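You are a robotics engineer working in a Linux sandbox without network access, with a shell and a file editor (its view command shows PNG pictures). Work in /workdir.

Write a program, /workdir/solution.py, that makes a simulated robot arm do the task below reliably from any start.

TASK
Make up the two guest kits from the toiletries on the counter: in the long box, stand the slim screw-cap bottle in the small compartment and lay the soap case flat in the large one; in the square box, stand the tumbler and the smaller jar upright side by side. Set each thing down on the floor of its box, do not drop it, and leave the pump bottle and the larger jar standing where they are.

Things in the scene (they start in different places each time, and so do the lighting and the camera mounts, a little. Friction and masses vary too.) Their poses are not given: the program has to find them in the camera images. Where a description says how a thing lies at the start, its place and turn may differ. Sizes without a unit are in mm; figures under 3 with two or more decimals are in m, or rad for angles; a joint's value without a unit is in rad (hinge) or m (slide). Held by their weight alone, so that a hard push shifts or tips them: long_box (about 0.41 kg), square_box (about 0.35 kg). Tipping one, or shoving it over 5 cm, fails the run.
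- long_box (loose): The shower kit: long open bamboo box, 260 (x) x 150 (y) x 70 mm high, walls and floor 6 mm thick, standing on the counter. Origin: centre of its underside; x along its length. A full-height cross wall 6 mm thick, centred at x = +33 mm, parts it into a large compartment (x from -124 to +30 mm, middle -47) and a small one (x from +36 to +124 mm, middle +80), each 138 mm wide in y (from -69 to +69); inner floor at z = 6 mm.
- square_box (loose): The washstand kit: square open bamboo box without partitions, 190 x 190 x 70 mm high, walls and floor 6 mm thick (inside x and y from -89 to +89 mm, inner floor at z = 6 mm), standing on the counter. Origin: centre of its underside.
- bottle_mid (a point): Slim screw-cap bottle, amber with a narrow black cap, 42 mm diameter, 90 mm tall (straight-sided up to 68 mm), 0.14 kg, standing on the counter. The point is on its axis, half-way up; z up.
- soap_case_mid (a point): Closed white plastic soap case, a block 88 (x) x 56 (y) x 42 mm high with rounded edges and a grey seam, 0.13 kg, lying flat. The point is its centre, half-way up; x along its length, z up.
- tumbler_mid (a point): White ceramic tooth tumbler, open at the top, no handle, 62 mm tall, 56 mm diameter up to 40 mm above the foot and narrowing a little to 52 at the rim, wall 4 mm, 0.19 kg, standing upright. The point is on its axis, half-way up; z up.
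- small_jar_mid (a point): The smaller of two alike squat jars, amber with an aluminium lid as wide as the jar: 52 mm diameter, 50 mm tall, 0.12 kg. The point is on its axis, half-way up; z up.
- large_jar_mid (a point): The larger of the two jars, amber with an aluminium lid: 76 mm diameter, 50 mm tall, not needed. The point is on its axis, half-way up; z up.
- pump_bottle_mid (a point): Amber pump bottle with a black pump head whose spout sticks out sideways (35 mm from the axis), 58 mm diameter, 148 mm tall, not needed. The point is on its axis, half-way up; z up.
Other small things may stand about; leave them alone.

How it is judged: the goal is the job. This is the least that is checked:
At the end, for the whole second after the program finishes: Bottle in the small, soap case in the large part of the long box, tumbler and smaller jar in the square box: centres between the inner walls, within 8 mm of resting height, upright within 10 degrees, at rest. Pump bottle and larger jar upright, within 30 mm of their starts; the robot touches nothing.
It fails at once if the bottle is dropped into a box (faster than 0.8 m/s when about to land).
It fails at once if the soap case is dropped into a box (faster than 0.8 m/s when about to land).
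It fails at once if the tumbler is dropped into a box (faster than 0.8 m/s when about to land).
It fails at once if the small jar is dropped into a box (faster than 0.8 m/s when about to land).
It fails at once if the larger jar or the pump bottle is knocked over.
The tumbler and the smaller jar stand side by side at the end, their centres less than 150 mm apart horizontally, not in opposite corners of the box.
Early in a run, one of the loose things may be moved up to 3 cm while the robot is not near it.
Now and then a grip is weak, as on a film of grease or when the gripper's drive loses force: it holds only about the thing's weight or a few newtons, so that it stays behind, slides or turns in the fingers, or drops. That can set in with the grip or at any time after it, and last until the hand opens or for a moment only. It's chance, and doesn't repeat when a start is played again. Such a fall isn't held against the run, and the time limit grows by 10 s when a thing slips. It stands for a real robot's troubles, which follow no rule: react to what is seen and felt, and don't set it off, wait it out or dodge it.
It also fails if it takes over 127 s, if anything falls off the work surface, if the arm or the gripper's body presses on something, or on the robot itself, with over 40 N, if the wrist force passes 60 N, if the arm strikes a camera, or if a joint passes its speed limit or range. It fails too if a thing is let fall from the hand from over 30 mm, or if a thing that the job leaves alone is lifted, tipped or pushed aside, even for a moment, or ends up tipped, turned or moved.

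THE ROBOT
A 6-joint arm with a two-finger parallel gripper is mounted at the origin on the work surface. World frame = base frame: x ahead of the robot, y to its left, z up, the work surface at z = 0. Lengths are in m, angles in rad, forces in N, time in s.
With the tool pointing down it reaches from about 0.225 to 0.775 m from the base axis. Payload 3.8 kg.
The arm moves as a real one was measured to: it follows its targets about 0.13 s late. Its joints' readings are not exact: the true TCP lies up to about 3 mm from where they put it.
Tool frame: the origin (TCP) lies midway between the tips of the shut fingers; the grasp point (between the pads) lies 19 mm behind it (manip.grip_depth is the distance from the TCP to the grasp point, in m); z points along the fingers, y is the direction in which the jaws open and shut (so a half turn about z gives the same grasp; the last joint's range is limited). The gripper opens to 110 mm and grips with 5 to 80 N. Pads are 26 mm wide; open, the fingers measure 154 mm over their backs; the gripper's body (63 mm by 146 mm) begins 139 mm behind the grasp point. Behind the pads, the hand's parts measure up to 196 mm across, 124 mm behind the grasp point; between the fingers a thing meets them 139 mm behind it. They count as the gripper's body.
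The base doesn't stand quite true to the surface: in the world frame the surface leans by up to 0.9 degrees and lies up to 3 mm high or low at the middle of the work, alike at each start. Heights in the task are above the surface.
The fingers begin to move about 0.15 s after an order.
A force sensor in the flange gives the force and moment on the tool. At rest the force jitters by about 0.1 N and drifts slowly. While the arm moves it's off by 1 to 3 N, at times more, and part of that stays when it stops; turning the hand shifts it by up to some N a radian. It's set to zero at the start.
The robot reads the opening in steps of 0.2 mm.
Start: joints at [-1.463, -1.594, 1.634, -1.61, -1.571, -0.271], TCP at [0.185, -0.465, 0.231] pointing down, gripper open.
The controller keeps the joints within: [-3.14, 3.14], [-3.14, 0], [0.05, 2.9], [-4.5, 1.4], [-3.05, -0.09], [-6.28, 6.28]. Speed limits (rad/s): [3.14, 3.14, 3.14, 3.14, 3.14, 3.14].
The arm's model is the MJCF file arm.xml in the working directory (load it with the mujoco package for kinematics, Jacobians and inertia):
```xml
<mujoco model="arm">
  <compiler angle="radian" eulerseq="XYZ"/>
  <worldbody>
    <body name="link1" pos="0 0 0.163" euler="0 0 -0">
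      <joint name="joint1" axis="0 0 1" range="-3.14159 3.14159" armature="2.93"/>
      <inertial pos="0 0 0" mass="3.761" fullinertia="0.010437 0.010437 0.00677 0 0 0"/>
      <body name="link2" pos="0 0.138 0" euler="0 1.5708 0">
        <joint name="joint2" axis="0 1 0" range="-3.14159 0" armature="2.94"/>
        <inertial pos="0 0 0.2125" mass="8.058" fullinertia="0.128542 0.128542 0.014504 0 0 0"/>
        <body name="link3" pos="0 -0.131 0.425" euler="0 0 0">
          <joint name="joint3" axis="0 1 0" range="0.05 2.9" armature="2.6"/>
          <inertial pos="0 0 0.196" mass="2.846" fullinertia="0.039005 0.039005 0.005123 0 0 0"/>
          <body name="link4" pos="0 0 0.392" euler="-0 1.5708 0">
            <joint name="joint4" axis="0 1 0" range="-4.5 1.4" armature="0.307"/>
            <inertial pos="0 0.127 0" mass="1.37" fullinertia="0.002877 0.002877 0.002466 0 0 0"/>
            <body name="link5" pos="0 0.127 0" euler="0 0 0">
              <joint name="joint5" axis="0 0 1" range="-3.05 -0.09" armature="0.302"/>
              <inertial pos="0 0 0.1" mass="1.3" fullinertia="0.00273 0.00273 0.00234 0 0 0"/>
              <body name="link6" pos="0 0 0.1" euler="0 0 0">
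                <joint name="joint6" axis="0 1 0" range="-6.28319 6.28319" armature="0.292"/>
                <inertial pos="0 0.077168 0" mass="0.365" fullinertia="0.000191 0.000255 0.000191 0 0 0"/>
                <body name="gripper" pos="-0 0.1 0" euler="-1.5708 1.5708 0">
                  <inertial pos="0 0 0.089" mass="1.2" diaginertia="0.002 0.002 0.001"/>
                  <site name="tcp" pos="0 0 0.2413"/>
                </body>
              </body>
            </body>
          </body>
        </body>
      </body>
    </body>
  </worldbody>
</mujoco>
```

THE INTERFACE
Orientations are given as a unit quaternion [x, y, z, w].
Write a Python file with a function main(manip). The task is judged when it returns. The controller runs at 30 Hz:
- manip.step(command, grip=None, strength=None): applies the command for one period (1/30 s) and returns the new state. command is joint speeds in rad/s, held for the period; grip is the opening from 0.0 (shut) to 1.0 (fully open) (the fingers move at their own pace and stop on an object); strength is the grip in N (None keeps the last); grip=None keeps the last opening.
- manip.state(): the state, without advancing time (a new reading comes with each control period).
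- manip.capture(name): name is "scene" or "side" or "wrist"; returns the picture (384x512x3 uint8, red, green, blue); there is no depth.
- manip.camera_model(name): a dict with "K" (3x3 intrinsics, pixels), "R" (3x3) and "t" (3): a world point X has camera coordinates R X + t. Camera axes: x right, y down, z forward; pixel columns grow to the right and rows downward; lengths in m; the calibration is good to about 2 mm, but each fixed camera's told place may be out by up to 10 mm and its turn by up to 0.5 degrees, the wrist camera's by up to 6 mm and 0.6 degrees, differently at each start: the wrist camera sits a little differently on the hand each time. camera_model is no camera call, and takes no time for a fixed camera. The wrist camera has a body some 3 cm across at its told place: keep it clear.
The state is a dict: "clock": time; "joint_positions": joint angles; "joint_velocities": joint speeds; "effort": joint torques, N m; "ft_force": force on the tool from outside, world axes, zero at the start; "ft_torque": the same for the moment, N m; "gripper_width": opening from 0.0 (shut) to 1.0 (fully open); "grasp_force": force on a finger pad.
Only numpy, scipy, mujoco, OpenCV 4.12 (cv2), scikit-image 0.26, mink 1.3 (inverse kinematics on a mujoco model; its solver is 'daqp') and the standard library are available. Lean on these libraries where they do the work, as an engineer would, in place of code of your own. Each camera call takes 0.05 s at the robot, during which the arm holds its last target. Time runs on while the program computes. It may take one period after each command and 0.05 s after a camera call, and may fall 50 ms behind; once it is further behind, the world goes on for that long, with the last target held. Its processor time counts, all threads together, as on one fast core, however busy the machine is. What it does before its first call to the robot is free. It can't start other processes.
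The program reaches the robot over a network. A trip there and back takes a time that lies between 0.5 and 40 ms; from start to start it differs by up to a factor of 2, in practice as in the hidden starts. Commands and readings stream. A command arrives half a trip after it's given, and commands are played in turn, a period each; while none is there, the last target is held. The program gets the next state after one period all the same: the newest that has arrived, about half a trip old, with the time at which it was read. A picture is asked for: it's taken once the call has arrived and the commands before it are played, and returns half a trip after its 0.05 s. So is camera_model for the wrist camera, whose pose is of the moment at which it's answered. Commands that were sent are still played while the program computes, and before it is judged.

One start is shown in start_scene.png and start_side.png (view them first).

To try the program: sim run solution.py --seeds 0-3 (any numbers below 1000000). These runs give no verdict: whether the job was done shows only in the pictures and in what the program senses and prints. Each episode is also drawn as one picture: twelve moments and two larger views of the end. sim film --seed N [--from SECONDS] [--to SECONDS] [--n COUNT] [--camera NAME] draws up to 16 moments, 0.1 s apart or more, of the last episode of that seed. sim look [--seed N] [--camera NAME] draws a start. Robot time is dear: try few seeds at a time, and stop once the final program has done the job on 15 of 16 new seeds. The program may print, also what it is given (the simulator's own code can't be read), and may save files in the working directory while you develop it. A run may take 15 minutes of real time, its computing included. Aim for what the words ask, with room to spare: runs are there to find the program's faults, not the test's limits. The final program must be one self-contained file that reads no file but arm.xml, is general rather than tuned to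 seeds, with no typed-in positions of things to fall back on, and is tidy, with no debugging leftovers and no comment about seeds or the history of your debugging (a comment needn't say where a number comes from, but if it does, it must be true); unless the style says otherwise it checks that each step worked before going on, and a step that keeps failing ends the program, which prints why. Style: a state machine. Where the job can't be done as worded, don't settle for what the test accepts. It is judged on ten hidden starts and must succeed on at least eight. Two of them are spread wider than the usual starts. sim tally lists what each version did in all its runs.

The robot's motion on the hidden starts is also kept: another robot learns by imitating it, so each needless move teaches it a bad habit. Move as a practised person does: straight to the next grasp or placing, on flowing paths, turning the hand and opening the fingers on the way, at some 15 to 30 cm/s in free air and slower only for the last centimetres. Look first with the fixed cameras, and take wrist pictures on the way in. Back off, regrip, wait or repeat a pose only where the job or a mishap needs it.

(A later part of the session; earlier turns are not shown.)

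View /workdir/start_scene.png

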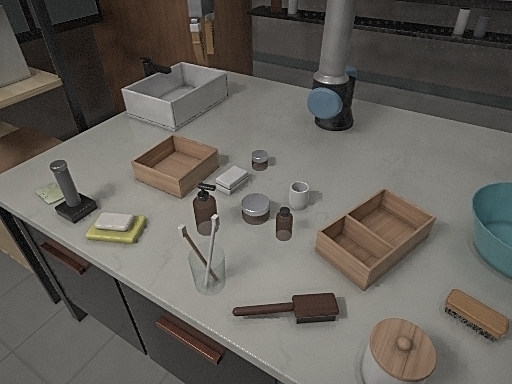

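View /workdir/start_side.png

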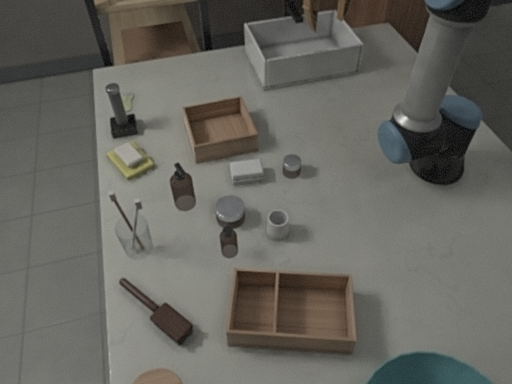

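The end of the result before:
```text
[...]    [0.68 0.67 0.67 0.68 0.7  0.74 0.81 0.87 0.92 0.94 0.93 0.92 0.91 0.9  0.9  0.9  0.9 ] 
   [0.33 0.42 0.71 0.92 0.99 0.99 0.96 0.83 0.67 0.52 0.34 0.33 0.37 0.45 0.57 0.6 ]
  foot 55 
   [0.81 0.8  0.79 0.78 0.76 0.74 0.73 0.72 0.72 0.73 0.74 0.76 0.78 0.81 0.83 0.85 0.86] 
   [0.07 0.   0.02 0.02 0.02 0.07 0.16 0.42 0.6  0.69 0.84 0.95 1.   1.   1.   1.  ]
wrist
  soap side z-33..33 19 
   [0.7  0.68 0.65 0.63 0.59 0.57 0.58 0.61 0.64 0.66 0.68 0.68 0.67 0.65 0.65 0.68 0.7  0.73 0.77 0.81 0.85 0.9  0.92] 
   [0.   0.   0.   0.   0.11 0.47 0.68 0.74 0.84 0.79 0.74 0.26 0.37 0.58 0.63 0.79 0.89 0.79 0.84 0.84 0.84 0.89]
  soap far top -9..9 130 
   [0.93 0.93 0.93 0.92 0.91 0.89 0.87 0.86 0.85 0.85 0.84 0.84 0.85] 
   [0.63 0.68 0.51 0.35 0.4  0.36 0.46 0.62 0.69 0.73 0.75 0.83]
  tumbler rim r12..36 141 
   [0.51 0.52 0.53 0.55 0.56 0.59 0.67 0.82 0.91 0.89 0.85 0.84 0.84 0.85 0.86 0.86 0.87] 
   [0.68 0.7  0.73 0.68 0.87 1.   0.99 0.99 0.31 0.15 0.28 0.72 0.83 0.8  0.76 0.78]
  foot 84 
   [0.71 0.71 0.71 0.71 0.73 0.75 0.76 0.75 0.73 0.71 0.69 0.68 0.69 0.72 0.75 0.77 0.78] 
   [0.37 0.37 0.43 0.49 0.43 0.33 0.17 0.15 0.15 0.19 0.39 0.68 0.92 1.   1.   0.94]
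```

```bash
cd /workdir; python - <<'E'
s=open('dev/p1.py').read()
def rep(a,b,n=1):
    global s
    assert s.count(a)>=1,a
    s=s.replace(a,b)
def between(a,b,new):
    global s
    i=s.index(a); j=s.index(b,i); s=s[:i]+new+s[j:]
between("ANY, DARKER, WARMER, SEAM","\n\ndef edge_rows",'''# Edge cues: how the inside differs from the outside. SOFT is a darker inside too blurred to measure.
ANY, DARKER, LIGHTER, WARMER, SOFT = range(5)
WOOD, NOT_WOOD, AMBER, BLACK, PALE, WHITE, SHADED = range(7)
''')
rep("def edges(self, eye):","def edges(self, eye, up):")
rep("def patches(self, eye):","def patches(self, eye, up):")
rep("self.edges(eye)[::2]","self.edges(eye, up)[::2]")
rep("thing.shape.edges((eye.position - centre) @ rotation)","thing.shape.edges((eye.position - centre) @ rotation, thing.tilt[2])")
rep("thing.shape.patches((eye.position - centre) @ rotation)","thing.shape.patches((eye.position - centre) @ rotation, thing.tilt[2])")
between("        rows = [patch_rows([out * r","class Block:",'''        rows = [np.empty((0, 4))]
        if np.hypot(eye[0], eye[1]) > 0.35 * abs(eye[2]):
            rows += [patch_rows([out * r + z * UP for out in outs for z in np.linspace(a, b, 3)], colour)
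                     for a, b, r, colour in self.bands]
        if self.top is not None:
            r = self.solids[-1][2] * 0.55
            spots = np.array([rot_z(turn)[:, 0] * r for turn in np.arange(6) * np.pi / 3])
            rows.append(patch_rows(spots + self.half * UP, self.top))
        return np.vstack(rows)


''')
between("    def edges(self, eye, up):\n        rows = [segment(a, b, out, ANY","class Box(",'''    def edges(self, eye, up):
        rows = []
        for a, b, out, seen in self.borders(eye, self.half - self.ROUNDING):
            level = round(out @ up)
            if seen and level > 0:                  # the top is the lightest face
                rows.append(segment(a, b, out - up, LIGHTER, 0.007))
            elif seen and level < 0:                # the foot is a dark line
                rows.append(segment(a + 0.003 * (out + up), b + 0.003 * (out + up), out, SOFT, 0.012))
            elif seen == 1:
                rows.append(segment(a, b, out, ANY, 0.012))
        return np.vstack(rows)

    def patches(self, eye, up):
        spots = np.array([(i, j) for i in (-0.7, 0, 0.7) for j in (-0.6, 0, 0.6)])
        return np.vstack([patch_rows(np.insert(spots, axis, np.sign(eye[axis]), axis=1) * self.half,
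                                     WHITE if abs(up[axis]) > 0.5 else PALE)
                          for axis in range(3) if abs(eye[axis]) > 0.25 * np.linalg.norm(eye)])


''')
rep('''[(0, 27, ANY), (62, 26, ANY), (62, 22, DARKER)],''','''[(0, 29, SOFT), (62, 26, LIGHTER), (62, 21.7, DARKER)],''')
rep("[(12, 48, 28, PALE)], None)","[(12, 48, 28, PALE)], SHADED)")
rep('''                   -np.maximum(coloured, ramp(shade, 0.5, 0.35))]''','''                   -np.maximum(coloured, ramp(shade, 0.5, 0.35)),
                   0.6 * ramp(light, 0.92, 1.08) - 0.3 - coloured, 0.8 * ramp(light, 0.95, 0.75) - 0.4 - coloured]''')
rep('''        wood = ramp(''','''        light = grey * 128 / (cv2.medianBlur(cv2.convertScaleAbs(grey, alpha=128), 51) + np.float32(1))
        wood = ramp(''')
rep('''np.select([cues == DARKER, cues == WARMER], [slope[..., 0], -1.5 * slope[..., 1]],
                             np.abs(slope[..., 0]))''','''np.select([cues == DARKER, cues == LIGHTER, cues == WARMER],
                             [slope[..., 0], -slope[..., 0], -1.5 * slope[..., 1]], np.abs(slope[..., 0]))''')
rep('''        maps = np.r_[np.where(np.isin(rows[:, 9], (DARKER, SEAM)), DARKER_MAP + bins, bins % DARKER_MAP),
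''','''        bins = (bins + (rows[:, 9] == LIGHTER) * BINS // 2) % BINS
        maps = np.r_[np.where(np.isin(rows[:, 9], (ANY, WARMER)), bins % DARKER_MAP, DARKER_MAP + bins),
''')
rep("(rows[:, 9] != SEAM)","(rows[:, 9] != SOFT)")
rep("1 / max(1, (facing & ~edge).sum()))","1 / max(12, (facing & ~edge).sum()))")
# quality + several peaks
rep('''    weights: np.ndarray
''','''    weights: np.ndarray
    fit: float          # the share of the points that lie on a clear edge
    thing: Thing        # the pose that this picture alone suggests
''')
rep('''        # Neighbouring points err''','''        fit = weights.sum() / (len(weights) + 5)
        # Neighbouring points err''')
rep("normals, weights)\n\n    @static","normals, weights, fit, thing)\n\n    @static")
between("            turns = np.radians([0, -5, 5]","        yield from self.update",'''            # Where it is expected comes first; elsewhere only if the picture fits that clearly better.
            best = None
            for reach, handicap in ((0.004 + 2 * self.doubt(name), 0.0), (radius, 0.15)):
                if handicap and (reach <= 0.004 + 2 * self.doubt(name)):
                    break
                turns = np.radians([0, -3, 3, -7, 7] if reach > 0.015 else [0, -3, 3])
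                found, score, _ = yield from self.best_near([picture], thing, min(reach, radius), 0.0015 + min(reach, radius) / 40, turns)
                seen = self.sight(picture, found)
                if seen: DBG.setdefault(name,[]).append((round(float(score),2),round(float(seen.fit),2),int(1e3*np.hypot(*(seen.thing.xy-thing.xy)))))
                if seen and score + seen.fit - handicap > scores.get(name, 0):
                    best, scores[name] = seen, score + seen.fit
                yield
            if best and scores[name] > SEEN:
                sightings.append(best)
''')
rep('''    def eye(self, picture''','''    def doubt(self, name):
        """The standard deviation of a thing's place."""
        return np.sqrt(np.diag(self.cov)[self.POSE[name]][:2].max())

    def eye(self, picture''')
rep("SEEN = 0.2","SEEN = 0.6")
open('dev/p1.py','w').write(s)
E
sed -i 's/\*\[DBG\[k\]\[-4:\] for/*[[x for x in DBG[k] if type(x)!=tuple][-4:] for/; /ravel/d' dev/t2.py
sed -i 's/sc=finish(W.observe/DBG.clear(); sc=finish(W.observe/; s/{k\[:7\]:round(float(v),2) for k,v in sc.items()}/{k[:7]:v for k,v in DBG.items() if k in("small jar","tumbler","soap case")}/' dev/t3.py
python dev/t2.py; python dev/t3.py | grep -v fing
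```

```text
0 0.93s [1.08, -9, -9, -9] [0.68, -9, -9, 0.11] [0.43, 0.22, -9, 0.15] [0.66, 0.35, 0.32, 0.23]
1 0.85s [1.1, -9, -9, -9] [0.66, -9, -9, -9] [0.45, 0.2, -9, 0.17] [0.58, 0.35, 0.35, 0.34]
2 0.80s [1.11, -9, -9, -9] [0.73, -9, -9, -9] [0.36, 0.1, 0.09, 0.09] [0.67, 0.32, 0.37, 0.35]
3 0.83s [1.12, -9, -9, 0.55] [0.76, -9, -9, -9] [0.35, -9, -9, -0.35] [0.61, 0.29, 0.25, 0.22]
4 0.83s [1.08, -9, -9, 0.28] [0.7, -9, 0.24, -9] [0.49, 0.18, 0.17, 0.11] [0.43, 0.27, 0.24, 0.23]
5 0.84s [1.03, -9, -9, -9] [0.7, -9, -9, 0.27] [0.44, 0.19, 0.11, -9] [0.71, -9, 0.31, 0.3]
6 0.90s [1.01, -9, -9, -9] [0.73, -9, -9, 0.2] [0.45, 0.2, 0.19, 0.07] [0.53, 0.36, 0.33, -9]
7 0.92s [1.1, -9, -9, -9] [0.74, -9, 0.21, -9] [0.39, 0.08, 0.08, 0.04] [0.64, 0.29, 0.32, -9]
8 0.91s [0.92, -9, -9, 0.36] [0.75, -9, -9, -9] [0.54, 0.13, -9, -9] [0.7, 0.41, 0.25, 0.26]
9 0.92s [1.1, -9, -9, -9] [0.69, -9, -9, -9] [0.44, 0.23, 0.15, -9] [0.65, 0.38, 0.3, 0.3]
10 0.91s [1.07, -9, -9, 0.13] [0.66, -9, -9, -9] [0.42, 0.18, 0.01, -9] [0.59, 0.35, -9, -9]
11 0.90s [0.97, -9, -9, 0.29] [0.73, -9, -9, -9] [0.51, -9, 0.15, 0.15] [0.59, 0.29, 0.25, 0.28]
12 0.90s [1.07, -9, -9, -9] [0.75, -9, -9, -9] [0.48, 0.19, 0.19, 0.14] [0.67, 0.32, 0.38, 0.34]
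13 0.87s [1.04, -9, -9, -9] [0.73, -9, -9, -9] [0.44, 0.15, -9, 0.08] [0.71, 0.42, 0.39, 0.31]
14 0.98s [1.02, -9, -9, -9] [0.69, -9, 0.33, 0.27] [0.42, -9, 0.14, 0.11] [0.71, 0.37, 0.37, 0.25]
15 0.98s [1.13, -9, -9, -9] [0.75, -9, -9, 0.21] [0.43, 0.17, 0.17, 0.13] [0.66, 0.38, 0.42, -9]
 -0.3  0.1  0.3]
[ 0.658 -1.93  -1.366 -0.105 -2.465  2.402]
4 40 0.05s {'small j': [(0.62, 0.61, 10), (0.61, 0.62, 10)], 'soap ca': [(0.62, 0.72, 7), (0.62, 0.71, 7)]} dt -0.012
     [-3.2  4.  -4.2  4.4 -3.9  3.7 -4.4  3.6 -4.   3.8 -4.1  4.8 -3.4  3.4 -3.3  3.3] [-1.193 -0.789 -2.12  -0.359 -2.88   3.206] [-0.491  2.473  7.645]
4 60 0.06s {'small j': [(0.4, 0.6, 1), (0.4, 0.6, 1)], 'tumbler': [(0.51, 0.77, 2), (0.5, 0.77, 2)], 'soap ca': [(0.68, 0.7, 1), (0.65, 0.69, 1)]} dt -0.009
     [ 0.3 -0.   0.3 -0.5  0.5  0.3  0.3 -0.2  0.4  0.2  0.2 -0.9  0.4  0.3 -0.1 -0.8] [-3.188 -1.    -3.186 -0.38  -3.176  3.32 ] [-0.73   4.282  9.437]
4 78 0.07s {'small j': [(0.4, 0.67, 3), (0.4, 0.67, 3)], 'tumbler': [(0.5, 0.66, 2), (0.5, 0.66, 2)], 'soap ca': [(0.68, 0.63, 2), (0.67, 0.51, 2)]} dt -0.001
     [0.9 1.6 1.5 2.2 1.  2.2 1.2 2.4 0.9 2.  1.2 2.6 0.7 1.9 1.  1.9] [-3.585 -0.176 -4.948 -0.657 -3.182  3.373] [-0.831  4.459  8.29 ]
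4 90 0.07s {'small j': [(0.38, 0.64, 1), (0.38, 0.65, 1)], 'tumbler': [(0.51, 0.68, 0), (0.48, 0.68, 0)], 'soap ca': [(0.67, 0.66, 0), (0.65, 0.66, 0)]} dt 0.0
     [ 0.2  0.3  0.3  0.2  0.3  0.3  0.3  0.4  0.2  0.2  0.2  0.4  0.2  0.2  0.2 -0. ] [-3.992  0.154 -4.955 -0.725 -3.263  3.43 ] [-0.879  4.234  7.976]
4 147 0.05s {'tumbler': [(0.4, 0.53, 2), (0.4, 0.54, 2)], 'soap ca': [(0.56, 0.65, 2), (0.57, 0.66, 2)]} dt 0.0
     [ 0.4 -1.4  0.2 -0.9  0.5 -1.3  0.3 -1.  -8.3 14.3  0.4 -0.9  0.6 -1.1  0.8 -1. ] [-5.163 -0.503 -6.438 -0.65  -3.206  3.425] [-0.83   4.202  7.909]
4 198 0.07s {'small j': [(0.37, 0.6, 0), (0.36, 0.58, 0)], 'tumbler': [(0.46, 0.61, 0), (0.45, 0.62, 0)], 'soap ca': [(0.6, 0.67, 0), (0.61, 0.5, 10)]} dt -0.0
     [ 0.1  0.2  0.2 -0.1  0.3  0.   0.2  0.1  0.1  0.2  0.1 -0.   0.2  0.   0.1 -0.1] [-5.76  -0.431 -6.495 -0.671 -3.316  3.474] [-0.897  3.417  7.476]
 -0.1 -0.1 -0. ]
[ 1.839  0.55  -0.29   0.594 -4.01  -0.063]
5 40 0.05s {'small j': [(0.73, 0.73, 7), (0.71, 0.73, 7)], 'soap ca': [(0.71, 0.78, 6), (0.73, 0.78, 6)]} dt -0.004
     [-3.1  7.5 -1.6  6.  -1.4  5.7 -1.3  5.3 -1.2  6.4 -1.1  5.8 -1.7  4.8 -2.1  4.8] [-1.623  0.514  1.36   0.71  -4.766  0.589] [-0.557  3.066  4.547]
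5 60 0.06s {'small j': [(0.41, 0.65, 1), (0.42, 0.65, 1)], 'tumbler': [(0.45, 0.74, 0), (0.43, 0.74, 0)], 'soap ca': [(0.28, 0.43, 7), (0.68, 0.79, 22)]} dt 0.0
     [  0.3  -0.3  -0.   -0.1   0.2   1.   -0.4  -0.3  -0.2   0.2  -0.4   0.1   0.1   0.5  18.6 -13.9] [-3.35   0.106  1.605  0.808 -5.08   0.765] [-0.809  2.949  4.515]
5 78 0.06s {'small j': [(0.33, 0.52, 1), (0.49, 0.33, 36)], 'tumbler': [(0.43, 0.75, 0), (0.41, 0.75, 0)], 'soap ca': [(0.75, 0.75, 0), (0.75, 0.75, 0)]} dt 0.0
     [ 0.1 -0.   0.   0.1 -0.1  0.1 -0.1  0.2 -0.1  0.1 -0.4  0.1 -0.   0.   0.   0.1] [-3.804  0.088  1.966  0.832 -5.169  0.821] [-0.89   3.233  5.013]
5 90 0.06s {'small j': [(0.31, 0.48, 0), (0.5, 0.38, 39)], 'tumbler': [(0.42, 0.76, 0), (0.42, 0.76, 0)], 'soap ca': [(0.74, 0.74, 0), (0.72, 0.73, 0)]} dt -0.0
     [ 0.1  0.1  0.1  0.   0.   0.1  0.   0.2 -0.   0.1  0.1  0.2  0.   0.1  0.   0.2] [-3.917  0.452  2.016  0.762 -5.195  0.873] [-0.923  3.527  4.968]
5 147 0.06s {'small j': [(0.67, 0.64, 0), (0.67, 0.64, 0)], 'tumbler': [(0.51, 0.74, 0), (0.5, 0.74, 0)], 'soap ca': [(0.66, 0.72, 0), (0.66, 0.73, 0)]} dt -0.0
     [-0.  -0.1  0.9  2.5 -0.2 -0.2  0.   0.  -0.  -0.1 -0.  -0.2 -0.1 -0.2  0.  -0.1] [-4.072  0.419  2.458  0.781 -5.205  0.851] [-1.124  3.369  4.853]
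5 198 0.08s {'small j': [(0.29, 0.6, 1), (0.37, 0.32, 32)], 'tumbler': [(0.45, 0.68, 0), (0.44, 0.68, 0)], 'soap ca': [(0.7, 0.75, 0), (0.69, 0.73, 0)]} dt 0.0
     [ 0.   0.2 -0.  -0.5 -0.3  0.2 -0.3  0.2 -0.2  0.2  0.   0.4 -0.2  0.2 -0.1  0.2] [-3.295  0.986  2.815  0.685 -5.099  0.902] [-1.045  3.851  4.645]
  0.   0.2  0.5]
[-1.588 -0.63  -0.933  1.332  0.707 -3.648]
6 40 0.05s {'small j': [(0.88, 0.66, 7), (0.84, 0.67, 7)], 'tumbler': [(0.45, 0.72, 5), (0.45, 0.72, 5)], 'soap ca': [(0.69, 0.65, 4), (0.66, 0.66, 4)]} dt -0.008
     [-1.3  2.4 -1.5  4.2 -2.   2.5 -1.9  2.7 -2.1  2.2 -3.   2.3 -1.   2.2 -1.1  1.6] [-2.569 -0.399 -1.425  1.268  0.56  -3.458] [-0.038  2.702  5.626]
6 60 0.05s {'small j': [(0.41, 0.57, 2), (0.41, 0.57, 1)], 'tumbler': [(0.46, 0.61, 0), (0.46, 0.61, 0)], 'soap ca': [(0.68, 0.66, 2), (0.7, 0.66, 2)]} dt -0.002
     [-0.1 -0.4  0.6  0.1 -0.1 -0.5 -0.4 -1.   0.1 -0.1 -0.   0.4  0.  -0.4 -0.5 -0.8] [-5.613 -1.483 -2.213  1.445  0.117 -3.322] [-0.294  2.705  5.778]
6 78 0.06s {'small j': [(0.4, 0.47, 4), (0.4, 0.58, 1)], 'tumbler': [(0.43, 0.64, 0), (0.43, 0.65, 0)], 'soap ca': [(0.67, 0.51, 4), (0.67, 0.51, 4)]} dt 0.0
     [-1.1 -0.7 -0.1 -0.4 -0.4 -0.7 -0.2 -0.7 -0.1 -0.6 -1.1 -0.4 -0.  -0.4  2.2 -4.5] [-5.886 -2.785 -3.319  1.645  0.164 -3.363] [-0.421  2.589  5.689]
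6 90 0.06s {'small j': [(0.41, 0.53, 1), (0.41, 0.5, 2)], 'tumbler': [(0.5, 0.58, 1), (0.5, 0.65, 0)], 'soap ca': [(0.65, 0.47, 3), (0.65, 0.44, 1)]} dt 0.0
     [-0.1 -0.3  0.1  0.   0.  -0.1  0.  -0.2  0.  -0.1 -0.2  0.1  0.3 -0.  -0.9  1.4] [-6.126 -2.973 -3.798  1.655  0.168 -3.416] [-0.346  2.463  5.667]
6 147 0.06s {'small j': [(0.7, 0.69, 2), (0.68, 0.69, 2)], 'tumbler': [(0.41, 0.47, 1), (0.42, 0.48, 1)], 'soap ca': [(0.49, 0.5, 8), (0.49, 0.54, 2)]} dt -0.0
     [  0.6  -0.9   0.6  -0.4   1.3  -1.2   0.7  -0.4 -17.5 -10.6   0.9  -0.4   0.6  -0.3   5.9   7.1] [-8.389 -2.293 -4.379  1.488 -0.099 -3.348] [-0.153  3.572  5.842]
6 198 0.07s {'small j': [(0.4, 0.57, 1), (0.4, 0.57, 1)], 'tumbler': [(0.37, 0.61, 0), (0.36, 0.62, 0)], 'soap ca': [(0.64, 0.59, 5), (0.61, 0.58, 5)]} dt -0.0
     [ 0.  -0.2  0.  -0.   0.2 -0.1  0.  -0.2  0.3 -0.1  0.2  0.3 -0.   0.  -0.6 -2.2] [-8.749 -2.09  -4.147  1.448 -0.241 -3.364] [-0.09   3.846  6.448]
```

```bash
cd /workdir; cat > dev/t5.py <<'E'
from t4 import *
out=[]
for s in (4,5,6):
    Sh=pickle.load(open(f'data/w{s}.pkl','rb'))['shots']; W=World()
    P=[finish(Picture(x['n'],x['im'],x['cm']).prepare()) for x in Sh[:2]]; W.survey(P)
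    WP=[wpic(x,Sh) for x in Sh if x['n']=='wrist']; W.calibrate_wrist(WP[0]); row=[];raw=[]
    for p in WP[1:]:
        finish(W.observe(p,list(W.things),.04)); c=W.eye(p).project(W.pose(W.things['soap case'])[0][None])[0]
        cut=lambda im:cv2.convertScaleAbs(cv2.getRectSubPix(im,(300,300),tuple(c*3)),alpha=2.2,beta=-160)
        row.append(cut(draw(W,p,3,W.mean[18:24]))); raw.append(cut(cv2.resize(p.image[...,::-1],None,fx=3,fy=3,interpolation=cv2.INTER_CUBIC)))
    out+=[np.hstack(raw),np.hstack(row)]
cv2.imwrite('/tmp/a.png',np.vstack(out))
E
python dev/t5.py
```

View /tmp/a.png

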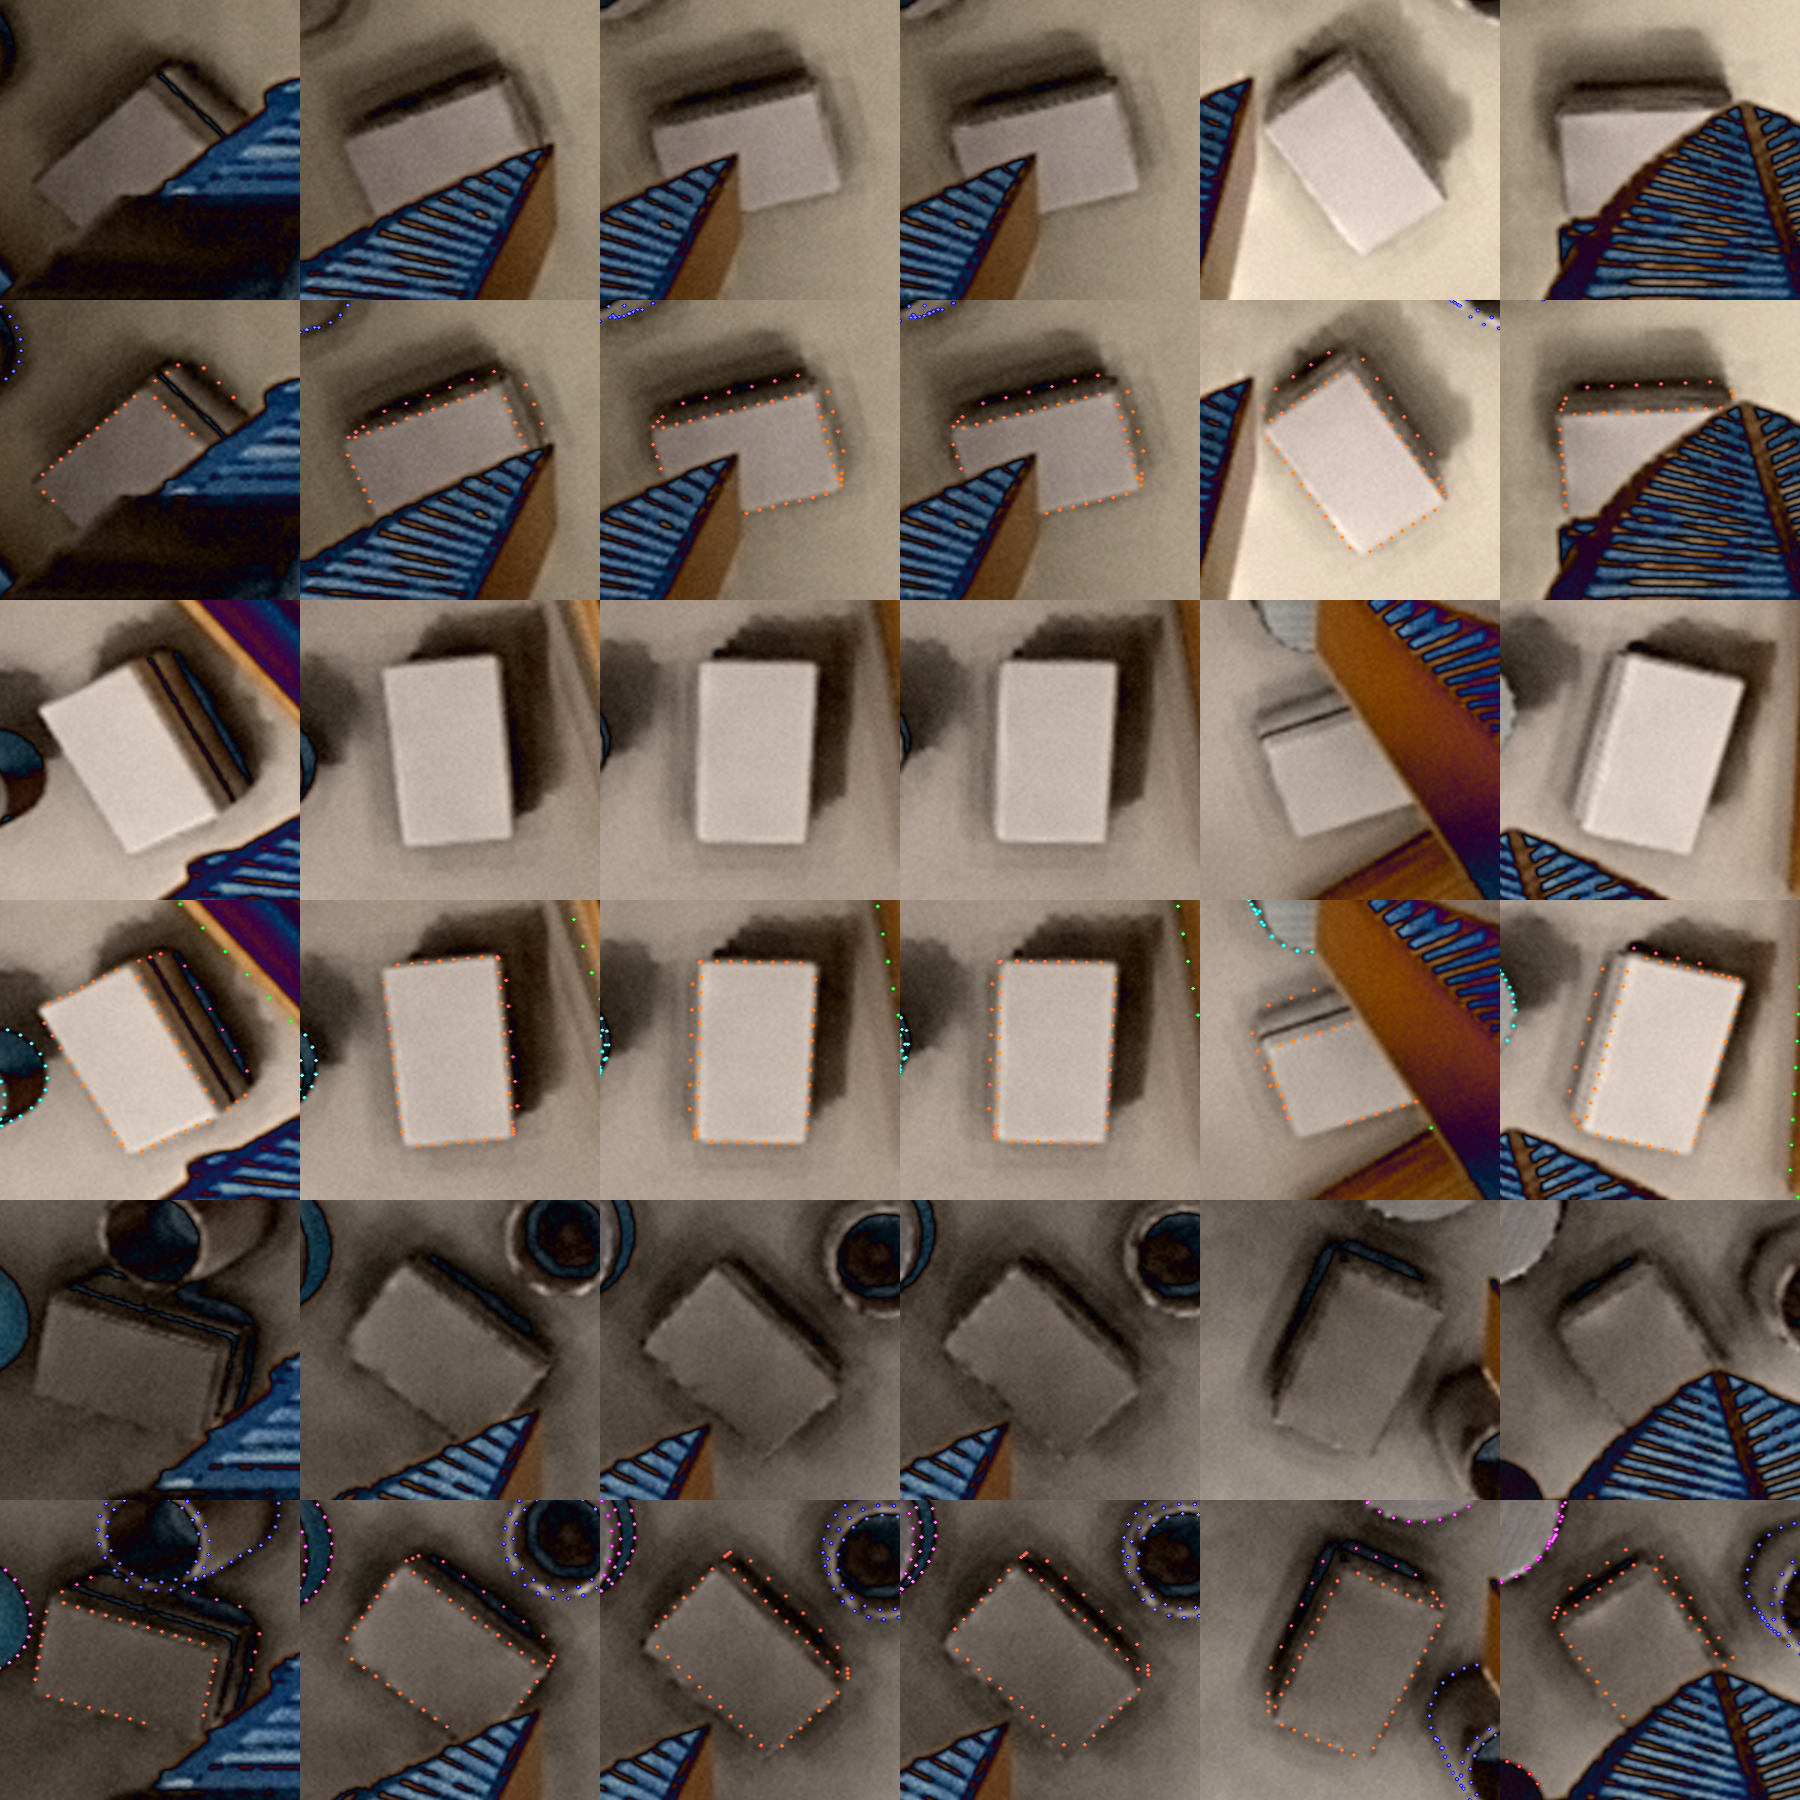

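```bash
cd /workdir; cat > dev/t6.py <<'E'
from t1 import *
out=[]
for s in range(16):
    d=pickle.load(open(f'data/s{s}.pkl','rb')); W=World()
    P=[finish(Picture(n,d[n][0],d[n+'_m']).prepare()) for n in('scene','side')]; W.survey(P)
    if s==0:
        M=[W.eye(p) for p in P]; M=[e.K@np.c_[e.R,e.t] for e in M]
        X=cv2.triangulatePoints(M[0],M[1],np.array([[182,229],[215,227],[207,288.]]).T,np.array([[122,190],[143,195],[144,240.]]).T); print((X[:3]/X[3]).T)
    t=time.process_time()
    g=np.stack(np.meshgrid(np.arange(.2,.95,.006),np.arange(-.55,.55,.006),np.arange(.03,.24,.01),indexing='ij'),-1); X=g.reshape(-1,3); ok=np.ones(len(X),bool)
    for p in P:
        grey=p.planes[...,0]; med=cv2.medianBlur(cv2.convertScaleAbs(grey,alpha=128),15)/128
        fg=(np.abs(grey-med)>.1)|(np.abs(p.planes[...,1])>.1)|(grey<.45)
        eye=W.eye(p); mask=np.zeros(grey.shape,'u1')
        for th in W.things.values():
            pts=W.outline(p,th,eye,*W.pose(th))[1]
            if th.name=='pump bottle': pts=np.vstack([pts,np.c_[disc(th.xy,.04,.01),np.full(len(disc(th.xy,.04,.01)),.148)]])
            cv2.fillConvexPoly(mask,cv2.convexHull(np.int32(np.rint(eye.project(pts)))),1)
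        fg=fg&(cv2.dilate(mask,np.ones((7,7),'u1'))==0); fg[[0,-1]]=0; fg[:,[0,-1]]=0
        u=np.rint(eye.project(X)).astype(int); ok&=fg[u[:,1].clip(0,383),u[:,0].clip(0,511)]
    H=(ok.reshape(g.shape[:3])*g[...,2]).max(2)
    im=cv2.applyColorMap(np.uint8(H/.24*255),cv2.COLORMAP_JET); im=cv2.resize(im,None,fx=2.5,fy=2.5,interpolation=0)
    for th in W.things.values(): cv2.circle(im,(int((th.y+.55)/.006*2.5),int((th.x-.2)/.006*2.5)),int(th.shape.half[1]/.006*2.5),(255,255,255),1)
    out.append(im)
cv2.imwrite('/tmp/a.png',np.vstack([np.hstack(out[i*4:i*4+4]) for i in range(4)]))
E
python dev/t6.py
```

View /tmp/a.png

```text
[[ 0.872  0.016  0.177]
 [ 0.827  0.054  0.179]
 [ 0.858  0.041 -0.002]]
```

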